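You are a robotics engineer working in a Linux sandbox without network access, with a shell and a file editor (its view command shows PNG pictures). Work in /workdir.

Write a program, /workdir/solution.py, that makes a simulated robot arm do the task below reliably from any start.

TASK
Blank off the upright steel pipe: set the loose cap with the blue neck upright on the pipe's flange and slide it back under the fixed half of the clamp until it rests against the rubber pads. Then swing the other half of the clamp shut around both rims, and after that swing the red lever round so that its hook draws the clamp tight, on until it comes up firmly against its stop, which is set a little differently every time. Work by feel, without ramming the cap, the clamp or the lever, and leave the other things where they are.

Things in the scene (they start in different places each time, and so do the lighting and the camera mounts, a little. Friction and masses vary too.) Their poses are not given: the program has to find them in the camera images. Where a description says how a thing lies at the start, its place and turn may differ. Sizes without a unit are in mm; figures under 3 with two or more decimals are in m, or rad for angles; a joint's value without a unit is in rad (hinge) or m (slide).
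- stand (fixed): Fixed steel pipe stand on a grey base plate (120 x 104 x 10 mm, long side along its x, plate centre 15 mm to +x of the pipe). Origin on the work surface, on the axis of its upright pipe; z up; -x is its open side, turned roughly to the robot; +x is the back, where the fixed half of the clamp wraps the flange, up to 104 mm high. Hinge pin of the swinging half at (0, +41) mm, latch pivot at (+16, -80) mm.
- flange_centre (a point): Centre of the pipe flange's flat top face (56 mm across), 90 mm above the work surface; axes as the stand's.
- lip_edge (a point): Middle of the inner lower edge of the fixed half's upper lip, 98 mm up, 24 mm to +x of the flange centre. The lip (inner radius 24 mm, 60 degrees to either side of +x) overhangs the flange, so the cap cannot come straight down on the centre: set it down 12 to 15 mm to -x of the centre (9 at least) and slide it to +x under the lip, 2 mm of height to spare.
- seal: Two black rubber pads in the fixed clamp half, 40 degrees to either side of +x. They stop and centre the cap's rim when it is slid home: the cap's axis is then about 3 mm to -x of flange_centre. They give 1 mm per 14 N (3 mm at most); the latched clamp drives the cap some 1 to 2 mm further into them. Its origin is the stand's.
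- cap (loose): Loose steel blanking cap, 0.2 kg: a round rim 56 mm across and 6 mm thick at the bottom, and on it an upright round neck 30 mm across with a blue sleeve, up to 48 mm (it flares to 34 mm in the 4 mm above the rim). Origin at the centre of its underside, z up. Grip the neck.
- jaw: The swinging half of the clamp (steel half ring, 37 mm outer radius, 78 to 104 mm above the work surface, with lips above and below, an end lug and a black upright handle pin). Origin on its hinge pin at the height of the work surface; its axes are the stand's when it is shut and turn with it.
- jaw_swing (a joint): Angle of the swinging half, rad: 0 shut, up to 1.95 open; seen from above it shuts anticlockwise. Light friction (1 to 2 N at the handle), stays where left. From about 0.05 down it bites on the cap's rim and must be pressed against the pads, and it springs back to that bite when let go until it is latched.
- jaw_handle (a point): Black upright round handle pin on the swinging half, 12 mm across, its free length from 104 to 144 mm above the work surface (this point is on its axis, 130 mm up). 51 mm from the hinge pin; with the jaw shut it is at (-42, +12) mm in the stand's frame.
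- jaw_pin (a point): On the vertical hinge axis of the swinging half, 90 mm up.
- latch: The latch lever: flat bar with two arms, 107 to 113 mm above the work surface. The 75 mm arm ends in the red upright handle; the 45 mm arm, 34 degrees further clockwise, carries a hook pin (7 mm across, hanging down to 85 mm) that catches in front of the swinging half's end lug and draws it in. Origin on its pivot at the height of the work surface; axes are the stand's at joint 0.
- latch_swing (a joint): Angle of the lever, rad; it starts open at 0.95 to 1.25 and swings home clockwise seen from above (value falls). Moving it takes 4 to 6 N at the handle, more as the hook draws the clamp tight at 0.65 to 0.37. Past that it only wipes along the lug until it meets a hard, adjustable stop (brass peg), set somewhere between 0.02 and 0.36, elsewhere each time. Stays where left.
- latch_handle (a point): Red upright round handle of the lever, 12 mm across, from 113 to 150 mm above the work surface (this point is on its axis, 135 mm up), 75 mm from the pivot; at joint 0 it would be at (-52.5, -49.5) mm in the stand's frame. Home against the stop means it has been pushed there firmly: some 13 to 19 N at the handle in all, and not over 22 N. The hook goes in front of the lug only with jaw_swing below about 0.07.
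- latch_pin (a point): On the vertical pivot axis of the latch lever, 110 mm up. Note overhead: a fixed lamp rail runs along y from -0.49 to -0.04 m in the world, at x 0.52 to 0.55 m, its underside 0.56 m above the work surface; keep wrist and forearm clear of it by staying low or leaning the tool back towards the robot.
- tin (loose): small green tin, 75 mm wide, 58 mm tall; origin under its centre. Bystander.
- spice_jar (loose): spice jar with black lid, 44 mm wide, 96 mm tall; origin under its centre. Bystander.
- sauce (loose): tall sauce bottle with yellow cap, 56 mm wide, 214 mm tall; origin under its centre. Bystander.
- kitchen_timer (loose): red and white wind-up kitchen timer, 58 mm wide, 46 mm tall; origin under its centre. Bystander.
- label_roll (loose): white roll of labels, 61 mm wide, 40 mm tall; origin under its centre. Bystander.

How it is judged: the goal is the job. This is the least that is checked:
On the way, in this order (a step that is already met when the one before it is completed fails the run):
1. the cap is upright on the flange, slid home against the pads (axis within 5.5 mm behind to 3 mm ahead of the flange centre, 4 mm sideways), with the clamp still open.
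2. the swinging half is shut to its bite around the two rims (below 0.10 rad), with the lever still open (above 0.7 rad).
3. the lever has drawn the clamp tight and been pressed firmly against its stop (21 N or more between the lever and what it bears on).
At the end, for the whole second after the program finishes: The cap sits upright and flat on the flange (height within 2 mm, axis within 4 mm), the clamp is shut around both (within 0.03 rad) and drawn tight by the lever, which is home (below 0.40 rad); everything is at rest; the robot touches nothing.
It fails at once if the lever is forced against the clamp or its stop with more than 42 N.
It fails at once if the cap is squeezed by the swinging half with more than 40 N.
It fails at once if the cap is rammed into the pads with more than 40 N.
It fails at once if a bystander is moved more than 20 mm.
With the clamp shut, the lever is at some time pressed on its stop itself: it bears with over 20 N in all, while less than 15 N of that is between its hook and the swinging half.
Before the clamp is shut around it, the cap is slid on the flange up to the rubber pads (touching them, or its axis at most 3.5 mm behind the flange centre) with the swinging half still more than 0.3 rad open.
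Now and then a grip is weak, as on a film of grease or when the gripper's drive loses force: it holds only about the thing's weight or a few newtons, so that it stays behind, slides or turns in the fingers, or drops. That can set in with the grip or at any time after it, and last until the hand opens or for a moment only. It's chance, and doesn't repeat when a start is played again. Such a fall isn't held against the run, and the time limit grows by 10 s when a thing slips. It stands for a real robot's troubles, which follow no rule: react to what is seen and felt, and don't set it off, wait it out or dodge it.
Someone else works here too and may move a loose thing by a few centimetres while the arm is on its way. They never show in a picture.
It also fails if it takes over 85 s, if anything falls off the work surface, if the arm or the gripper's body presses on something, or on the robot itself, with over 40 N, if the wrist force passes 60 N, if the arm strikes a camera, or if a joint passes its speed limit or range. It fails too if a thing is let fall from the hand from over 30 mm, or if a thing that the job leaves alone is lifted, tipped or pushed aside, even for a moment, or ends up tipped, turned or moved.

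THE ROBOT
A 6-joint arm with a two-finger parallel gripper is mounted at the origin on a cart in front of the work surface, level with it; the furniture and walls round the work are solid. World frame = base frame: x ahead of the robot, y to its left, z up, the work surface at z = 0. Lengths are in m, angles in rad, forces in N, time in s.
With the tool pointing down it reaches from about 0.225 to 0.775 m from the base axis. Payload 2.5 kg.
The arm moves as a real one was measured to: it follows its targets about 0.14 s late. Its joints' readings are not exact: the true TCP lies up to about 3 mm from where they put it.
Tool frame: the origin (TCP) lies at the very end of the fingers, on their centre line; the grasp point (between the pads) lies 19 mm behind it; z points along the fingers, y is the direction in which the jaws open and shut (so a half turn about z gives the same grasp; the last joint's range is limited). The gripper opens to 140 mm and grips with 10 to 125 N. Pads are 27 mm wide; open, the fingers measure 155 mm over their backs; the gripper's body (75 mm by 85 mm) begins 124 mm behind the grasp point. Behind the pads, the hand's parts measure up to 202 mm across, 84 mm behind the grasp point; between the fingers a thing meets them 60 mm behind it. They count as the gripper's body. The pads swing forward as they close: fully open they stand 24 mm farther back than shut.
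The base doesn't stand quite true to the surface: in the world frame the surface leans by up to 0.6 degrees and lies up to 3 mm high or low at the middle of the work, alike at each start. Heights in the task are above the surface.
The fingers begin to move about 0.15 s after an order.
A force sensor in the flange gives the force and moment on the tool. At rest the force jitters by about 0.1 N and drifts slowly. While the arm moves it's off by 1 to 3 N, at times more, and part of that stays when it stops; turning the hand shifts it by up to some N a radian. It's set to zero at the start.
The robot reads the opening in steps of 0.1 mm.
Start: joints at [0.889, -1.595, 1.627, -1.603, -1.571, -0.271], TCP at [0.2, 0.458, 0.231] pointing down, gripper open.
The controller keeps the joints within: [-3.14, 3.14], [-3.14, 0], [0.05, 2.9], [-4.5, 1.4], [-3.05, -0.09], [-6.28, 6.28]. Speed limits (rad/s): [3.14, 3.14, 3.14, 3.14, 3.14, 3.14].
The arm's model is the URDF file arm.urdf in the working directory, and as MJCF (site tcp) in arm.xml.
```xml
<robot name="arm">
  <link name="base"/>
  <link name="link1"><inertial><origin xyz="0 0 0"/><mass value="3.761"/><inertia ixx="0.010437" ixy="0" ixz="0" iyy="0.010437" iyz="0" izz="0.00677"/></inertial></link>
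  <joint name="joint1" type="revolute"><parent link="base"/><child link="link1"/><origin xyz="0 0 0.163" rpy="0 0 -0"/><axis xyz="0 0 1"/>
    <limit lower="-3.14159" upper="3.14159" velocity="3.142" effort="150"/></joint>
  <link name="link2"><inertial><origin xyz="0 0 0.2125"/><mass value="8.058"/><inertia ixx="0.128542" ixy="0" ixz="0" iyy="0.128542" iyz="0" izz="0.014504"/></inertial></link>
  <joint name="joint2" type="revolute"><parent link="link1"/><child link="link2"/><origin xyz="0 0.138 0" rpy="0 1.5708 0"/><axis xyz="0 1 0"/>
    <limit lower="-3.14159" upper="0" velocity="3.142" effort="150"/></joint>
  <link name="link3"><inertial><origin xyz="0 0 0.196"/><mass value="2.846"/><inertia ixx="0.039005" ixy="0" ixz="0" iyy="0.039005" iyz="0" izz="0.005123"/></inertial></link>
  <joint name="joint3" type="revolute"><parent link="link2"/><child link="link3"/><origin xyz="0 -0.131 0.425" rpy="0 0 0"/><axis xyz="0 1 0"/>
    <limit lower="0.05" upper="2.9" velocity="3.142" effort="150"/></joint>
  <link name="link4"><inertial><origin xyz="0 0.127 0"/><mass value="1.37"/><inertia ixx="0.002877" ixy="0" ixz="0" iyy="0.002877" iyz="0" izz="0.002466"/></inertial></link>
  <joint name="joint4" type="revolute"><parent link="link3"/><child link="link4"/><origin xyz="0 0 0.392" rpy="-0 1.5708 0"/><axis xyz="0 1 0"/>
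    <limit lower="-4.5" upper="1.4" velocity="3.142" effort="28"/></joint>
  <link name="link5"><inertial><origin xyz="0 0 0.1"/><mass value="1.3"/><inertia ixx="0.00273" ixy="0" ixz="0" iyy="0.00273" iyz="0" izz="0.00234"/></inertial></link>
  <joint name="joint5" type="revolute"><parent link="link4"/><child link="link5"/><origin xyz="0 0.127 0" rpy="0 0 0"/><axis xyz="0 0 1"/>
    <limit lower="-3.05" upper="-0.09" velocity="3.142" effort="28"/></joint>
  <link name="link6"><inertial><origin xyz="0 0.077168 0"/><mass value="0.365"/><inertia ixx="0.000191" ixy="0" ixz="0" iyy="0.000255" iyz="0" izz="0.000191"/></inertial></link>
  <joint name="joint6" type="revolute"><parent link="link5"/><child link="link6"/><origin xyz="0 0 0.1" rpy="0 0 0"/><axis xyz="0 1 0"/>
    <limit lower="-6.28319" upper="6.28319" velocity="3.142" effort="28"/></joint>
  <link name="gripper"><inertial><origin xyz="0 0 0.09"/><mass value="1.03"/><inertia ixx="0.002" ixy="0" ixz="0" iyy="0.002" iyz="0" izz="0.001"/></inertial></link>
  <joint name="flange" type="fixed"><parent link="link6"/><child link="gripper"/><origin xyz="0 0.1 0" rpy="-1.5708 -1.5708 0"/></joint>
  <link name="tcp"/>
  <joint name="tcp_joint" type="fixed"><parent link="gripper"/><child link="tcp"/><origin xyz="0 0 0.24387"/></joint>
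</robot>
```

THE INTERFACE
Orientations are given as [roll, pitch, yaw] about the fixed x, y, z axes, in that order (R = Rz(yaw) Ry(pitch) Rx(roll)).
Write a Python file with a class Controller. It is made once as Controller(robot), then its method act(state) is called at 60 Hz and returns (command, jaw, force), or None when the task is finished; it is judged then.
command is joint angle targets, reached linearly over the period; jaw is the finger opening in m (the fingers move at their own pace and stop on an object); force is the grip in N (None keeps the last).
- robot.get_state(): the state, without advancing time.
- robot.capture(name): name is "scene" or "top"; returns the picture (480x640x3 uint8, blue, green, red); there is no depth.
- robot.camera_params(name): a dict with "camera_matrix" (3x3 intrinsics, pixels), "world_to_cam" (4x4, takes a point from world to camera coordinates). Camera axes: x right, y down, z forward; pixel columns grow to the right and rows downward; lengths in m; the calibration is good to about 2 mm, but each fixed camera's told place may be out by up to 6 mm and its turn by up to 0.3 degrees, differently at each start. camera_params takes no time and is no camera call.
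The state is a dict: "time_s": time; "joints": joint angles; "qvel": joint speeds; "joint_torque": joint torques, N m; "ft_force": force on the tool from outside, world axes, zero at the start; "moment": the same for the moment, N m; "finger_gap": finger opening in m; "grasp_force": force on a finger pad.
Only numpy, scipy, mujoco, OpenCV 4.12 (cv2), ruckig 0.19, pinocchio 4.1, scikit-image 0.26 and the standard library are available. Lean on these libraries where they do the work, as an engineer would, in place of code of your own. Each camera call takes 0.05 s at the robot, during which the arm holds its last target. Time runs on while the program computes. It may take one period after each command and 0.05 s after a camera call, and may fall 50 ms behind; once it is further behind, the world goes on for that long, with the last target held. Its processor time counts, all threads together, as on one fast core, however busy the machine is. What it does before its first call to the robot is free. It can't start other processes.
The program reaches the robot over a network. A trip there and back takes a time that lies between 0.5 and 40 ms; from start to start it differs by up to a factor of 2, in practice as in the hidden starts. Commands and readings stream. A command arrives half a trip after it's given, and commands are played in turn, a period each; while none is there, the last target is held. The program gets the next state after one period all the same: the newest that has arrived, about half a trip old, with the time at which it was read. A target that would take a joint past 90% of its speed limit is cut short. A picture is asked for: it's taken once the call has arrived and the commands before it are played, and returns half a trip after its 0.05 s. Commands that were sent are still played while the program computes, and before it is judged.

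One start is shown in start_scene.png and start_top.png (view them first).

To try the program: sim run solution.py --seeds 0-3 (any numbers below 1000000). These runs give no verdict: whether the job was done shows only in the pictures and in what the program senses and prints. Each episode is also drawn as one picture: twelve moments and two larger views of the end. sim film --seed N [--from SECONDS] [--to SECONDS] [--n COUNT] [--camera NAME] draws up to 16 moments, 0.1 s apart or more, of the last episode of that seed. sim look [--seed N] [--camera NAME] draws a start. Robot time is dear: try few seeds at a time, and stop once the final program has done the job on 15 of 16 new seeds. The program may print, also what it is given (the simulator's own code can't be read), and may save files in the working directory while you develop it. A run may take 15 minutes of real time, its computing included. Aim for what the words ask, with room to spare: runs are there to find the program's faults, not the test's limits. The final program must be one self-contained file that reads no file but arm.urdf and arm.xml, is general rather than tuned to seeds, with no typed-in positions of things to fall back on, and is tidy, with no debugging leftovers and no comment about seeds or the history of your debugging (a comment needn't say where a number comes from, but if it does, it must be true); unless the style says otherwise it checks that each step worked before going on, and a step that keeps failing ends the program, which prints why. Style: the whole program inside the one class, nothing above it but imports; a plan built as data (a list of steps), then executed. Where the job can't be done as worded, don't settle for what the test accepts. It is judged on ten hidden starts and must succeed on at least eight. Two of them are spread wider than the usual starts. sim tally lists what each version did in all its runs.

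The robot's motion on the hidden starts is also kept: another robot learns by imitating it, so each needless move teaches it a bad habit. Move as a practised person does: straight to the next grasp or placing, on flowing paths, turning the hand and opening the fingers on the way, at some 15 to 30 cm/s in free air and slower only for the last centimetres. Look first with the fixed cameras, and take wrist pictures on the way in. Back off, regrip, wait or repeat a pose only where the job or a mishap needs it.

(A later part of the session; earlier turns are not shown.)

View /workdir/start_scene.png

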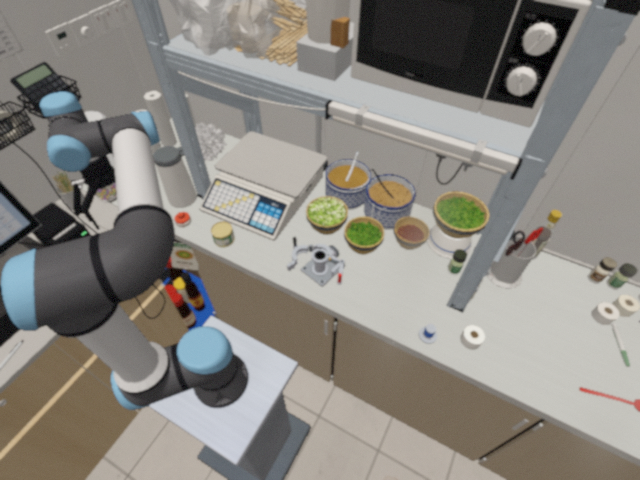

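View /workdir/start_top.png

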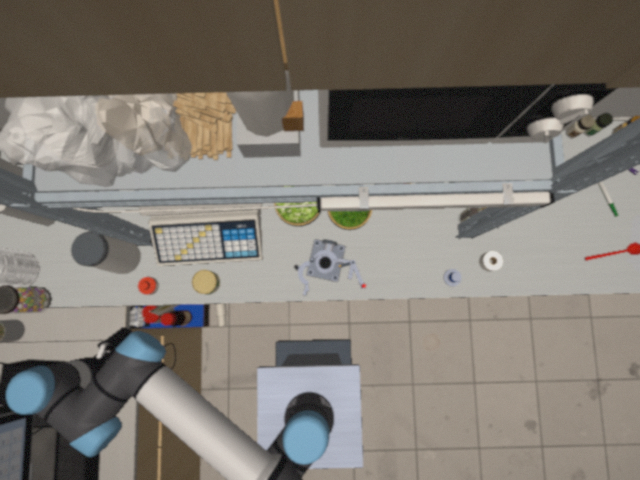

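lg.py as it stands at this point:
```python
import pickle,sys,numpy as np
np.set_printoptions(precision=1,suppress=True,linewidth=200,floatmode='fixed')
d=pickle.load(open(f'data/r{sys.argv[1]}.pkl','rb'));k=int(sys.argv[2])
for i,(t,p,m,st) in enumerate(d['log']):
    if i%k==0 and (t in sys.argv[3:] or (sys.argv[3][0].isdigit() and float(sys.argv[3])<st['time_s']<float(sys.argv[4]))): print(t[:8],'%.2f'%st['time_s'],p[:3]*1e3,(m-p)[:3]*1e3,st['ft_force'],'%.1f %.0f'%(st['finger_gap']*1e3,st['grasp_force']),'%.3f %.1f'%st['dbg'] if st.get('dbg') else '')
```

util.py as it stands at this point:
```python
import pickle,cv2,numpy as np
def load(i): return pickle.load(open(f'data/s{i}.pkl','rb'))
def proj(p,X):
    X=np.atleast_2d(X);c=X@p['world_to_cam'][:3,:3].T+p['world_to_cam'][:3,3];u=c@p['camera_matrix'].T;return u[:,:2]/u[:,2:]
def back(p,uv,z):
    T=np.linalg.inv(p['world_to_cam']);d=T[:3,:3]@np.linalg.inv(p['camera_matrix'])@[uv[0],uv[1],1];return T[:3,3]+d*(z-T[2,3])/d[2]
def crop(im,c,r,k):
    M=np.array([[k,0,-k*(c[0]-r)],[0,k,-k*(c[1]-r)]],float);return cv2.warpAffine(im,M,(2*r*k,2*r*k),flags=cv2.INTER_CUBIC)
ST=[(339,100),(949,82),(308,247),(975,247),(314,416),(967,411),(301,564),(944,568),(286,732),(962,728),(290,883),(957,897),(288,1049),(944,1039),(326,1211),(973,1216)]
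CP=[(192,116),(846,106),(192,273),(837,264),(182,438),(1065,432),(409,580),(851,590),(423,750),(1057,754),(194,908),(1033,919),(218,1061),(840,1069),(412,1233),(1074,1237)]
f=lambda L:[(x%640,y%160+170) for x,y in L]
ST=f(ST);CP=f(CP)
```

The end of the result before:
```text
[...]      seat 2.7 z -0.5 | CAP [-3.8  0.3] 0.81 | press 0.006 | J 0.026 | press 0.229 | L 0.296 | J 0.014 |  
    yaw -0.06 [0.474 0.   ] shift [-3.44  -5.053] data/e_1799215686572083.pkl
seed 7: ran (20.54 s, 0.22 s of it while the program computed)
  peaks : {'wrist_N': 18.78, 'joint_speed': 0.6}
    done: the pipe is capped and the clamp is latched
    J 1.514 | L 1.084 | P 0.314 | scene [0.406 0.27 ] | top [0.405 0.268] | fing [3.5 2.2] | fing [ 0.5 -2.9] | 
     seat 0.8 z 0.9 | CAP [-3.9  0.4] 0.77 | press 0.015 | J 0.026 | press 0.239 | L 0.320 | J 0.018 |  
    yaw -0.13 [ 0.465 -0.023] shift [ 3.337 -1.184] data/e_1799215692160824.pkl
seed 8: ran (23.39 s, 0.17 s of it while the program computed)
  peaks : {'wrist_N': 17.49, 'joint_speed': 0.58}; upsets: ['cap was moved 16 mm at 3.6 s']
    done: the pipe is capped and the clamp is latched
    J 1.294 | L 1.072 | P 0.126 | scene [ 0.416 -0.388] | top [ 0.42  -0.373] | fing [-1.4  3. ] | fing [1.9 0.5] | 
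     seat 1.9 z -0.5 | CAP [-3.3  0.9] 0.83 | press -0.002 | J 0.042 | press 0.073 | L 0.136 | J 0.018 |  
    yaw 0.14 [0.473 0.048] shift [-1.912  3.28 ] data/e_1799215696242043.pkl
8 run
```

```bash
cd /workdir; python3 lg.py 1 3 3.2 4.4; python3 lg.py 4 2 3.5 4.1
cat > an.py <<'E'
from util import *
import sys,solution,mujoco
C=solution.Controller;c=C.__new__(C);m=mujoco.MjModel.from_xml_path('arm.xml');D=mujoco.MjData(m)
for s in sys.argv[1:]:
    d=pickle.load(open(f'data/r{s}.pkl','rb'));c.projection=d['P'];c.stand_seen=d['seen'];c.yaw=d['yaw'];S=d['centre']
    im={n:i.astype(np.float32)/255 for _,_,n,i in d['pics'][:2]};ja=c.find_angle(c.JAW,**im);la=c.find_angle(c.LEVER,**im)
    J=c.on_arc(c.JAW,ja,S,c.yaw);J0=c.on_arc(c.JAW,.03,S,c.yaw);L=c.on_arc(c.LEVER,la,S,c.yaw)
    T=np.array([l[0] for l in d['log']]);M=np.array([l[2] for l in d['log']]);t=np.array([l[3]['time_s'] for l in d['log']]);Q=np.array([l[3]['joints'] for l in d['log']]);V=np.abs([l[3]['qvel'] for l in d['log']])
    def cl(P,H,top,r,dz): return 1e3*np.maximum(np.linalg.norm(P[:,:2]-H,axis=1)-r,P[:,2]-dz-top).min()
    def fing(P,H,top,R=.006):
        o=[]
        for p in P:
            x,y=np.abs(c.turned(H-p[:2],-p[3]));o.append(max(np.hypot(max(x-.016,0),max(y-.0085,0))-R,p[2]-.004-top))
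        return 1e3*min(o)
    rail=1
    for q in Q[::3]:
        D.qpos[:]=q;mujoco.mj_kinematics(m,D)
        for b in(4,5,6): p=D.xpos[b];rail=min(rail,np.hypot(max(.52-p[0],0),max(.56-p[2],0)))
    g,ca,lc,lj=[M[T==k] for k in('grasp_cap','carry_cap','leave_cap','leave_jaw')];k=V.max(1).argmax()
    F=[l[3]['dbg'] for l in d['log'] if l[0]=='latch_lever' and l[3]['dbg']];F=np.array(F);B=max(l[3]['dbg'][1] for l in d['log'] if l[0]=='shut_jaw' and l[3]['dbg'])
    f=np.array([l[3]['ft_force'] for l in d['log']]);i0=np.where(T=='latch_lever')[0][12]
    drift=(f[-3:].mean(0)-f[i0-3:i0+3].mean(0))[:2]@c.turned(c.LEVER['arm'],c.yaw+F[-1,0]+np.pi/2)/.075
    print(s,'approach %.0f carry %.0f hop1 %.0f hop2 %.0f %.0f rail %.0f'%(min(cl(g,J,.144,.05,0),cl(g,L,.15,.05,0)),min(cl(ca,J,.144,.034,.025),cl(ca,L,.15,.034,.025)),fing(lc,J,.144),fing(lj[30:],J0,.144),fing(lj,L,.15),rail*1e3),'q3 %.2f'%Q[:,2].max(),'vmax',T[k],V[k].argmax(),'bite %.1f fric %.1f draw %.1f stop %.1f drift %.1f'%(B,F[(F[:,0]>.7)&(F[:,0]<.8),1].mean(),F[(F[:,0]>.36)&(F[:,0]<.7),1].max(),F[:,1].max(),drift),' '.join('%s %.1f'%(k[:7],(T==k).sum()/60) for k in dict.fromkeys(T) if (T==k).sum()>3) if s==sys.argv[-1] else '')
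E
python3 an.py 1 2 3 4 5 6 7 8; sim film --seed 1 --from 2.4 --to 9.9 --n 16
```

```text
grasp_ca 3.23 [416.5 303.8  25.0] [-1.3 -0.1  0.2] [-8.6 -0.2 -1.5] 60.1 0 
grasp_ca 3.27 [416.5 303.8  25.0] [-0.7 -0.1  0.1] [-9.0 -0.2 -1.5] 60.1 0 
grasp_ca 3.33 [416.5 303.8  25.0] [-0.4 -0.0  0.0] [-9.5 -0.1 -1.3] 52.1 0 
grasp_ca 3.38 [416.5 303.8  25.0] [-0.2 -0.0  0.0] [-9.7 -0.1 -1.3] 39.7 0 
grasp_ca 3.42 [416.5 303.8  25.0] [-0.0  0.1  0.1] [-12.2  -7.4  11.7] 27.6 24 
carry_ca 3.48 [416.5 303.8  25.1] [0.2 0.1 0.2] [-9.6 -0.3  2.0] 26.5 46 
carry_ca 3.52 [416.5 303.8  26.0] [ 0.2  0.1 -0.7] [-10.1  -0.5   2.3] 26.5 46 
carry_ca 3.58 [416.5 303.8  28.3] [ 0.3  0.1 -3.0] [-8.6  0.0 -0.0] 26.5 46 
carry_ca 3.62 [416.5 303.7  32.6] [ 0.0  0.1 -7.2] [-9.2 -0.3 -3.8] 26.5 46 
carry_ca 3.67 [416.5 303.5  38.9] [ -0.3   0.2 -12.9] [-9.7 -0.2 -4.2] 28.2 17 
carry_ca 3.73 [416.6 303.0  47.2] [ -0.4   0.6 -19.1] [-8.4  0.4 -4.4] 28.5 11 
carry_ca 3.77 [416.8 302.1  57.4] [ -0.5   1.4 -25.6] [-8.8  0.8 -4.0] 28.5 10 
carry_ca 3.83 [417.0 300.5  69.4] [ -0.7   2.8 -32.2] [-8.8  0.0 -4.4] 28.5 8 
carry_ca 3.88 [417.4 298.1  82.6] [ -1.0   4.9 -38.1] [-9.9  0.7 -4.6] 28.5 5 
brake 3.92 [417.9 294.8  95.7] [ -1.2   7.3 -42.1] [-10.6   0.1  -4.7] 17.3 0 
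brake 3.98 [418.2 292.3 105.8] [ -1.2   8.5 -41.4] [-10.9   0.8  -4.7] 1.3 0 
brake 4.03 [418.5 290.6 112.6] [ -0.9   8.2 -36.2] [-11.1   0.7  -2.6] 0.0 0 
brake 4.08 [418.6 289.7 116.0] [ -0.4   6.7 -27.7] [-9.4  0.7 -1.1] 0.0 0 
let_go 4.12 [418.7 289.6 116.3] [ -0.0   4.6 -17.8] [-9.2 -1.0 -0.1] 0.0 0 
let_go 4.17 [418.7 289.6 116.3] [  0.3   2.8 -10.0] [-8.8 -0.6  0.2] 0.0 0 
let_go 4.22 [418.7 289.6 116.3] [ 0.4  1.6 -5.1] [-8.8 -1.0 -1.2] 0.0 0 
let_go 4.28 [418.7 289.6 116.3] [ 0.3  0.9 -2.5] [-8.6 -0.2 -1.0] 0.0 0 
locate_c 4.33 [418.7 289.6 116.3] [ 0.2  0.5 -1.2] [-9.2 -0.1 -1.4] 4.1 0 
carry_ca 3.52 [425.6 379.4  32.6] [ 0.0  0.2 -7.2] [-0.5  6.1 -3.0] 26.5 46 
carry_ca 3.55 [425.6 379.1  36.6] [ -0.2   0.3 -10.9] [-0.5  5.9 -4.0] 26.5 46 
carry_ca 3.58 [425.6 378.7  41.4] [ -0.4   0.6 -14.8] [ 0.0  6.4 -3.9] 26.5 46 
carry_ca 3.62 [425.7 378.1  47.0] [ -0.5   1.2 -19.0] [ 0.1  6.8 -4.8] 26.5 46 
carry_ca 3.65 [425.8 377.0  53.6] [ -0.6   2.1 -23.3] [-0.6  7.0 -6.5] 26.5 46 
carry_ca 3.68 [425.9 375.5  60.9] [ -0.7   3.5 -27.7] [-0.8  6.0 -5.2] 26.5 46 
carry_ca 3.72 [426.1 373.4  68.9] [ -0.9   5.2 -32.0] [ 0.4  6.3 -3.9] 26.5 46 
carry_ca 3.75 [426.3 370.7  77.2] [ -1.0   7.4 -35.7] [-0.4  6.4 -4.7] 26.5 46 
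carry_ca 3.78 [426.6 367.4  85.8] [ -1.2  10.0 -38.8] [-0.3  7.1 -4.9] 26.5 46 
carry_ca 3.82 [426.9 363.4  94.2] [ -1.4  12.8 -41.0] [-1.1  6.7 -3.9] 27.6 26 
carry_ca 3.85 [427.3 359.0 102.3] [ -1.5  15.7 -42.3] [-1.1  6.6 -3.4] 28.0 20 
carry_ca 3.88 [427.7 354.1 110.2] [ -1.6  18.7 -42.6] [-2.5  7.0 -9.1] 26.0 51 
carry_ca 3.92 [428.1 348.6 117.7] [ -1.8  21.5 -42.4] [-2.0  7.2 -5.5] 26.0 50 
carry_ca 3.95 [428.6 342.8 124.9] [ -1.9  24.2 -41.6] [-2.1  6.5 -4.7] 26.0 50 
carry_ca 3.98 [429.1 336.6 131.8] [ -2.0  26.7 -40.4] [-1.0  5.4 -4.0] 26.0 50 
carry_ca 4.02 [429.7 330.0 138.3] [ -2.1  29.2 -38.9] [ 0.2  6.2 -5.1] 26.0 50 
carry_ca 4.05 [430.3 323.0 144.4] [ -2.3  31.3 -37.3] [-1.3  7.0 -5.9] 26.0 50 
carry_ca 4.08 [430.9 315.8 150.2] [ -2.4  33.4 -35.6] [-0.8  6.7 -5.4] 26.0 50 
1 approach 187 carry 25 hop1 11 hop2 5 3 rail 151 q3 2.32 vmax leave_cap 5 bite 7.3 fric 6.5 draw 6.7 stop 16.9 drift 0.2 
2 approach 233 carry 25 hop1 11 hop2 5 3 rail 95 q3 2.34 vmax leave_cap 5 bite 7.0 fric 6.0 draw 6.0 stop 16.9 drift 0.7 
3 approach 304 carry 24 hop1 11 hop2 6 4 rail 148 q3 2.32 vmax leave_cap 5 bite 7.4 fric 5.3 draw 6.2 stop 16.9 drift -0.3 
4 approach 284 carry 23 hop1 11 hop2 5 3 rail 117 q3 2.32 vmax leave_cap 5 bite 7.1 fric 6.3 draw 6.6 stop 17.0 drift 0.3 
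5 approach 46 carry 26 hop1 11 hop2 5 4 rail 111 q3 2.31 vmax leave_cap 5 bite 7.0 fric 5.2 draw 6.2 stop 16.8 drift -1.0 
6 approach 34 carry 27 hop1 11 hop2 6 4 rail 135 q3 2.31 vmax leave_cap 5 bite 7.1 fric 3.9 draw 5.8 stop 17.0 drift -0.5 
7 approach 161 carry 23 hop1 11 hop2 5 3 rail 132 q3 2.35 vmax leave_cap 5 bite 7.2 fric 5.9 draw 5.9 stop 17.1 drift -0.5 
8 approach 93 carry 27 hop1 11 hop2 5 3 rail 165 q3 2.31 vmax leave_cap 5 bite 7.1 fric 5.2 draw 6.1 stop 17.0 drift 0.6 grasp_c 5.1 carry_c 2.5 lower_c 1.3 slide_c 1.8 leave_c 1.5 shut_ja 2.5 leave_j 1.5 latch_l 4.4 leave_l 0.8
picture: /workdir/pics/part_0_1.png
```

View /workdir/pics/part_0_1.png

```bash
cd /workdir; python3 lg.py 2 5 slide_cap | tail -9;  python3 lg.py 2 4 leave_cap leave_jaw
```

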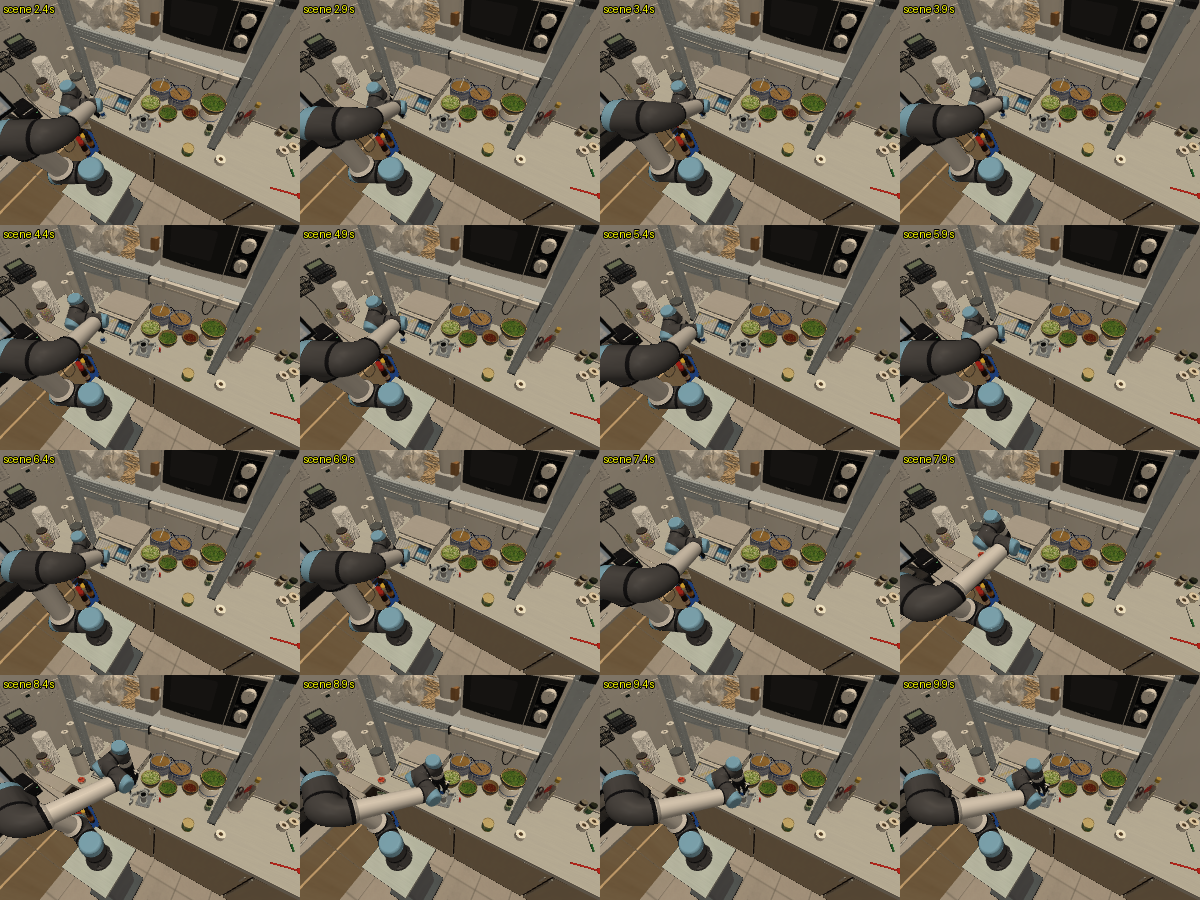

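```text
slide_ca 7.78 [466.5 -10.5 115.5] [-1.4  0.3  0.1] [-4.3 -0.9  0.3] 26.5 46 
slide_ca 7.86 [467.1 -10.6 115.5] [-1.4  0.3  0.1] [-4.6 -1.4  0.8] 26.5 46 
slide_ca 7.94 [467.8 -10.7 115.5] [-1.3  0.3  0.1] [-4.3 -1.5  0.7] 26.5 46 
slide_ca 8.03 [468.4 -10.8 115.5] [-1.3  0.2  0.1] [-4.0 -1.5  1.2] 26.5 46 
slide_ca 8.11 [469.1 -11.0 115.5] [-1.4  0.3  0.1] [-3.7 -1.2  1.7] 26.5 46 
slide_ca 8.19 [469.8 -11.1 115.5] [-1.4  0.3  0.1] [-3.8 -1.3  1.1] 26.5 46 
slide_ca 8.28 [470.4 -11.3 115.5] [-1.4  0.3  0.0] [-5.2 -1.2  1.8] 26.5 46 
slide_ca 8.36 [470.9 -11.4 115.6] [-1.2  0.3  0.1] [-8.5  0.4  5.0] 26.5 46 
slide_ca 8.44 [471.1 -11.4 115.7] [-0.9  0.3 -0.0] [-10.5   1.0   7.7] 26.5 47 
leave_ca 8.53 [471.1 -11.4 115.8] [-0.5  0.3 -0.1] [-12.3   1.8   9.0] 26.5 47 
leave_ca 8.59 [471.1 -11.4 115.8] [-0.4  0.3  0.0] [-12.8   1.9   8.3] 26.5 47 
leave_ca 8.66 [471.1 -11.4 115.8] [-0.3  0.3 -0.0] [-13.2   2.0   8.6] 26.5 47 
leave_ca 8.72 [471.1 -11.4 115.9] [-0.1  0.2 -0.1] [-3.0 -1.9 -0.7] 38.5 0 
leave_ca 8.79 [471.1 -11.4 117.3] [-0.0  0.0 -1.5] [-3.5 -1.7 -0.3] 44.0 0 
leave_ca 8.86 [471.2 -11.3 121.7] [-0.1 -0.0 -5.8] [-3.6 -1.7 -0.6] 44.0 0 
leave_ca 8.93 [471.2 -11.1 129.5] [ -0.2  -0.3 -12.5] [-3.4 -1.5 -1.4] 44.0 0 
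leave_ca 8.99 [471.5 -10.2 140.7] [ -0.5  -1.1 -20.7] [-4.2 -1.7 -0.8] 44.0 0 
leave_ca 9.06 [472.2  -7.8 154.2] [ -1.1  -3.3 -28.3] [-3.1 -2.4 -0.8] 44.0 0 
leave_ca 9.12 [473.8  -2.0 164.9] [ -2.5  -8.5 -29.9] [-2.8 -3.5 -1.8] 44.0 0 
leave_ca 9.19 [476.1   6.0 168.7] [ -4.0 -14.7 -22.4] [-2.5 -2.0 -2.0] 44.0 0 
leave_ca 9.26 [478.4  14.2 169.6] [ -4.9 -18.9 -12.7] [-3.1 -2.3 -0.6] 32.1 0 
leave_ca 9.32 [480.7  22.4 169.9] [ -5.5 -20.9  -6.1] [-2.8 -1.8  0.7] 15.4 0 
leave_ca 9.39 [483.0  30.7 170.0] [ -5.9 -21.7  -2.8] [-3.9 -2.8  1.1] 0.9 0 
leave_ca 9.46 [485.4  38.9 170.0] [ -6.2 -21.9  -1.3] [-2.6 -1.6  0.7] 0.0 0 
leave_ca 9.53 [487.7  47.2 170.0] [ -6.3 -22.0  -0.5] [-4.8 -2.7 -1.7] 0.0 0 
leave_ca 9.59 [490.0  55.4 169.7] [ -6.3 -22.0  -0.0] [-4.4 -2.8 -0.8] 0.0 0 
leave_ca 9.66 [492.4  63.6 169.2] [ -6.3 -22.0   0.5] [-3.0 -1.7 -0.0] 0.0 0 
leave_ca 9.72 [494.7  71.8 167.8] [ -6.3 -22.0   1.9] [-3.7 -2.2 -0.1] 0.0 0 
leave_ca 9.79 [496.8  79.5 162.9] [ -6.1 -21.4   6.5] [-5.2 -1.9 -0.4] 0.0 0 
leave_ca 9.86 [497.9  83.3 151.0] [ -4.7 -17.0  17.2] [-4.3 -0.1 -0.2] 0.0 0 
leave_ca 9.93 [498.1  83.9 139.7] [-2.3 -9.9 24.7] [-5.7 -0.8  1.9] 0.0 0 
leave_ca 9.99 [498.1  84.0 131.9] [-0.8 -4.6 24.5] [-5.1  2.0  2.4] 0.0 0 
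leave_ca 10.06 [498.1  84.0 127.5] [-0.3 -1.9 18.9] [-4.2  0.8  1.6] 0.0 0 
leave_ca 10.12 [498.1  84.0 126.1] [-0.2 -0.7 11.7] [-4.3 -0.1 -0.7] 0.0 0 
leave_ja 13.07 [432.4  23.2 126.1] [-0.3  0.5 -0.4] [-8.0  5.4  3.2] -0.0 3 
leave_ja 13.14 [432.5  25.0 127.0] [-0.4 -1.3 -1.2] [-7.8  5.3  2.7] -0.0 3 
leave_ja 13.21 [432.7  28.5 130.8] [-0.6 -4.6 -5.0] [-6.6  2.6  0.1] -0.0 2 
leave_ja 13.28 [432.8  30.7 139.3] [ -0.6  -5.8 -12.8] [-3.0 -0.8 -0.8] -0.0 0 
leave_ja 13.34 [432.5  28.7 151.4] [ -0.1  -1.8 -21.9] [-2.7 -1.8 -2.3] -0.0 0 
leave_ja 13.41 [431.4  19.7 162.9] [  1.1   9.1 -27.2] [-3.2 -1.2 -2.3] -0.0 0 
leave_ja 13.47 [429.7   4.9 168.0] [  2.8  23.2 -22.9] [-2.0  0.1 -0.9] -0.0 0 
leave_ja 13.54 [427.8 -10.9 169.4] [  4.2  33.2 -14.1] [-3.1  1.0  0.0] -0.0 0 
leave_ja 13.61 [426.0 -26.7 169.8] [ 5.0 38.3 -7.1] [-3.3 -2.2  1.2] -0.0 0 
leave_ja 13.68 [424.1 -42.5 170.0] [ 5.3 40.4 -3.2] [-2.1 -1.4 -0.2] -0.0 0 
leave_ja 13.74 [422.3 -58.4 170.0] [ 5.3 41.4 -1.4] [-3.0 -2.8 -1.5] -0.0 0 
leave_ja 13.81 [420.4 -74.2 170.0] [ 5.4 41.7 -0.6] [-2.8 -1.9  0.4] -0.0 0 
leave_ja 13.88 [418.6 -90.0 169.9] [ 5.3 41.9 -0.1] [-3.2 -1.1 -1.3] -0.0 0 
leave_ja 13.94 [ 416.7 -105.9  169.5] [ 5.3 42.0  0.3] [-2.5 -0.2  0.2] -0.0 0 
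leave_ja 14.01 [ 414.9 -121.7  168.7] [ 5.3 42.0  1.1] [-4.0 -2.8  0.2] -0.0 0 
leave_ja 14.07 [ 413.0 -137.3  166.1] [ 5.3 41.7  3.6] [-1.7 -1.5  0.6] -0.0 0 
leave_ja 14.14 [ 411.6 -149.6  157.8] [ 5.0 38.3 11.2] [-1.5 -1.0  1.1] -0.0 0 
leave_ja 14.21 [ 411.2 -152.9  145.2] [ 3.6 26.0 21.7] [-4.0 -1.8  1.0] -0.0 0 
leave_ja 14.28 [ 411.2 -153.3  135.5] [ 2.2 13.3 25.5] [-3.7 -2.8  0.7] 0.0 0 
leave_ja 14.34 [ 411.2 -153.3  129.3] [ 1.1  5.8 22.3] [-2.2 -2.1 -1.4] 0.0 0 
leave_ja 14.41 [ 411.2 -153.3  126.6] [ 0.4  2.3 15.5] [-2.5 -2.8 -0.6] 0.0 0 
leave_ja 14.47 [ 411.2 -153.3  126.0] [0.1 1.0 8.5] [-3.1 -2.3 -0.5] 0.0 0
```

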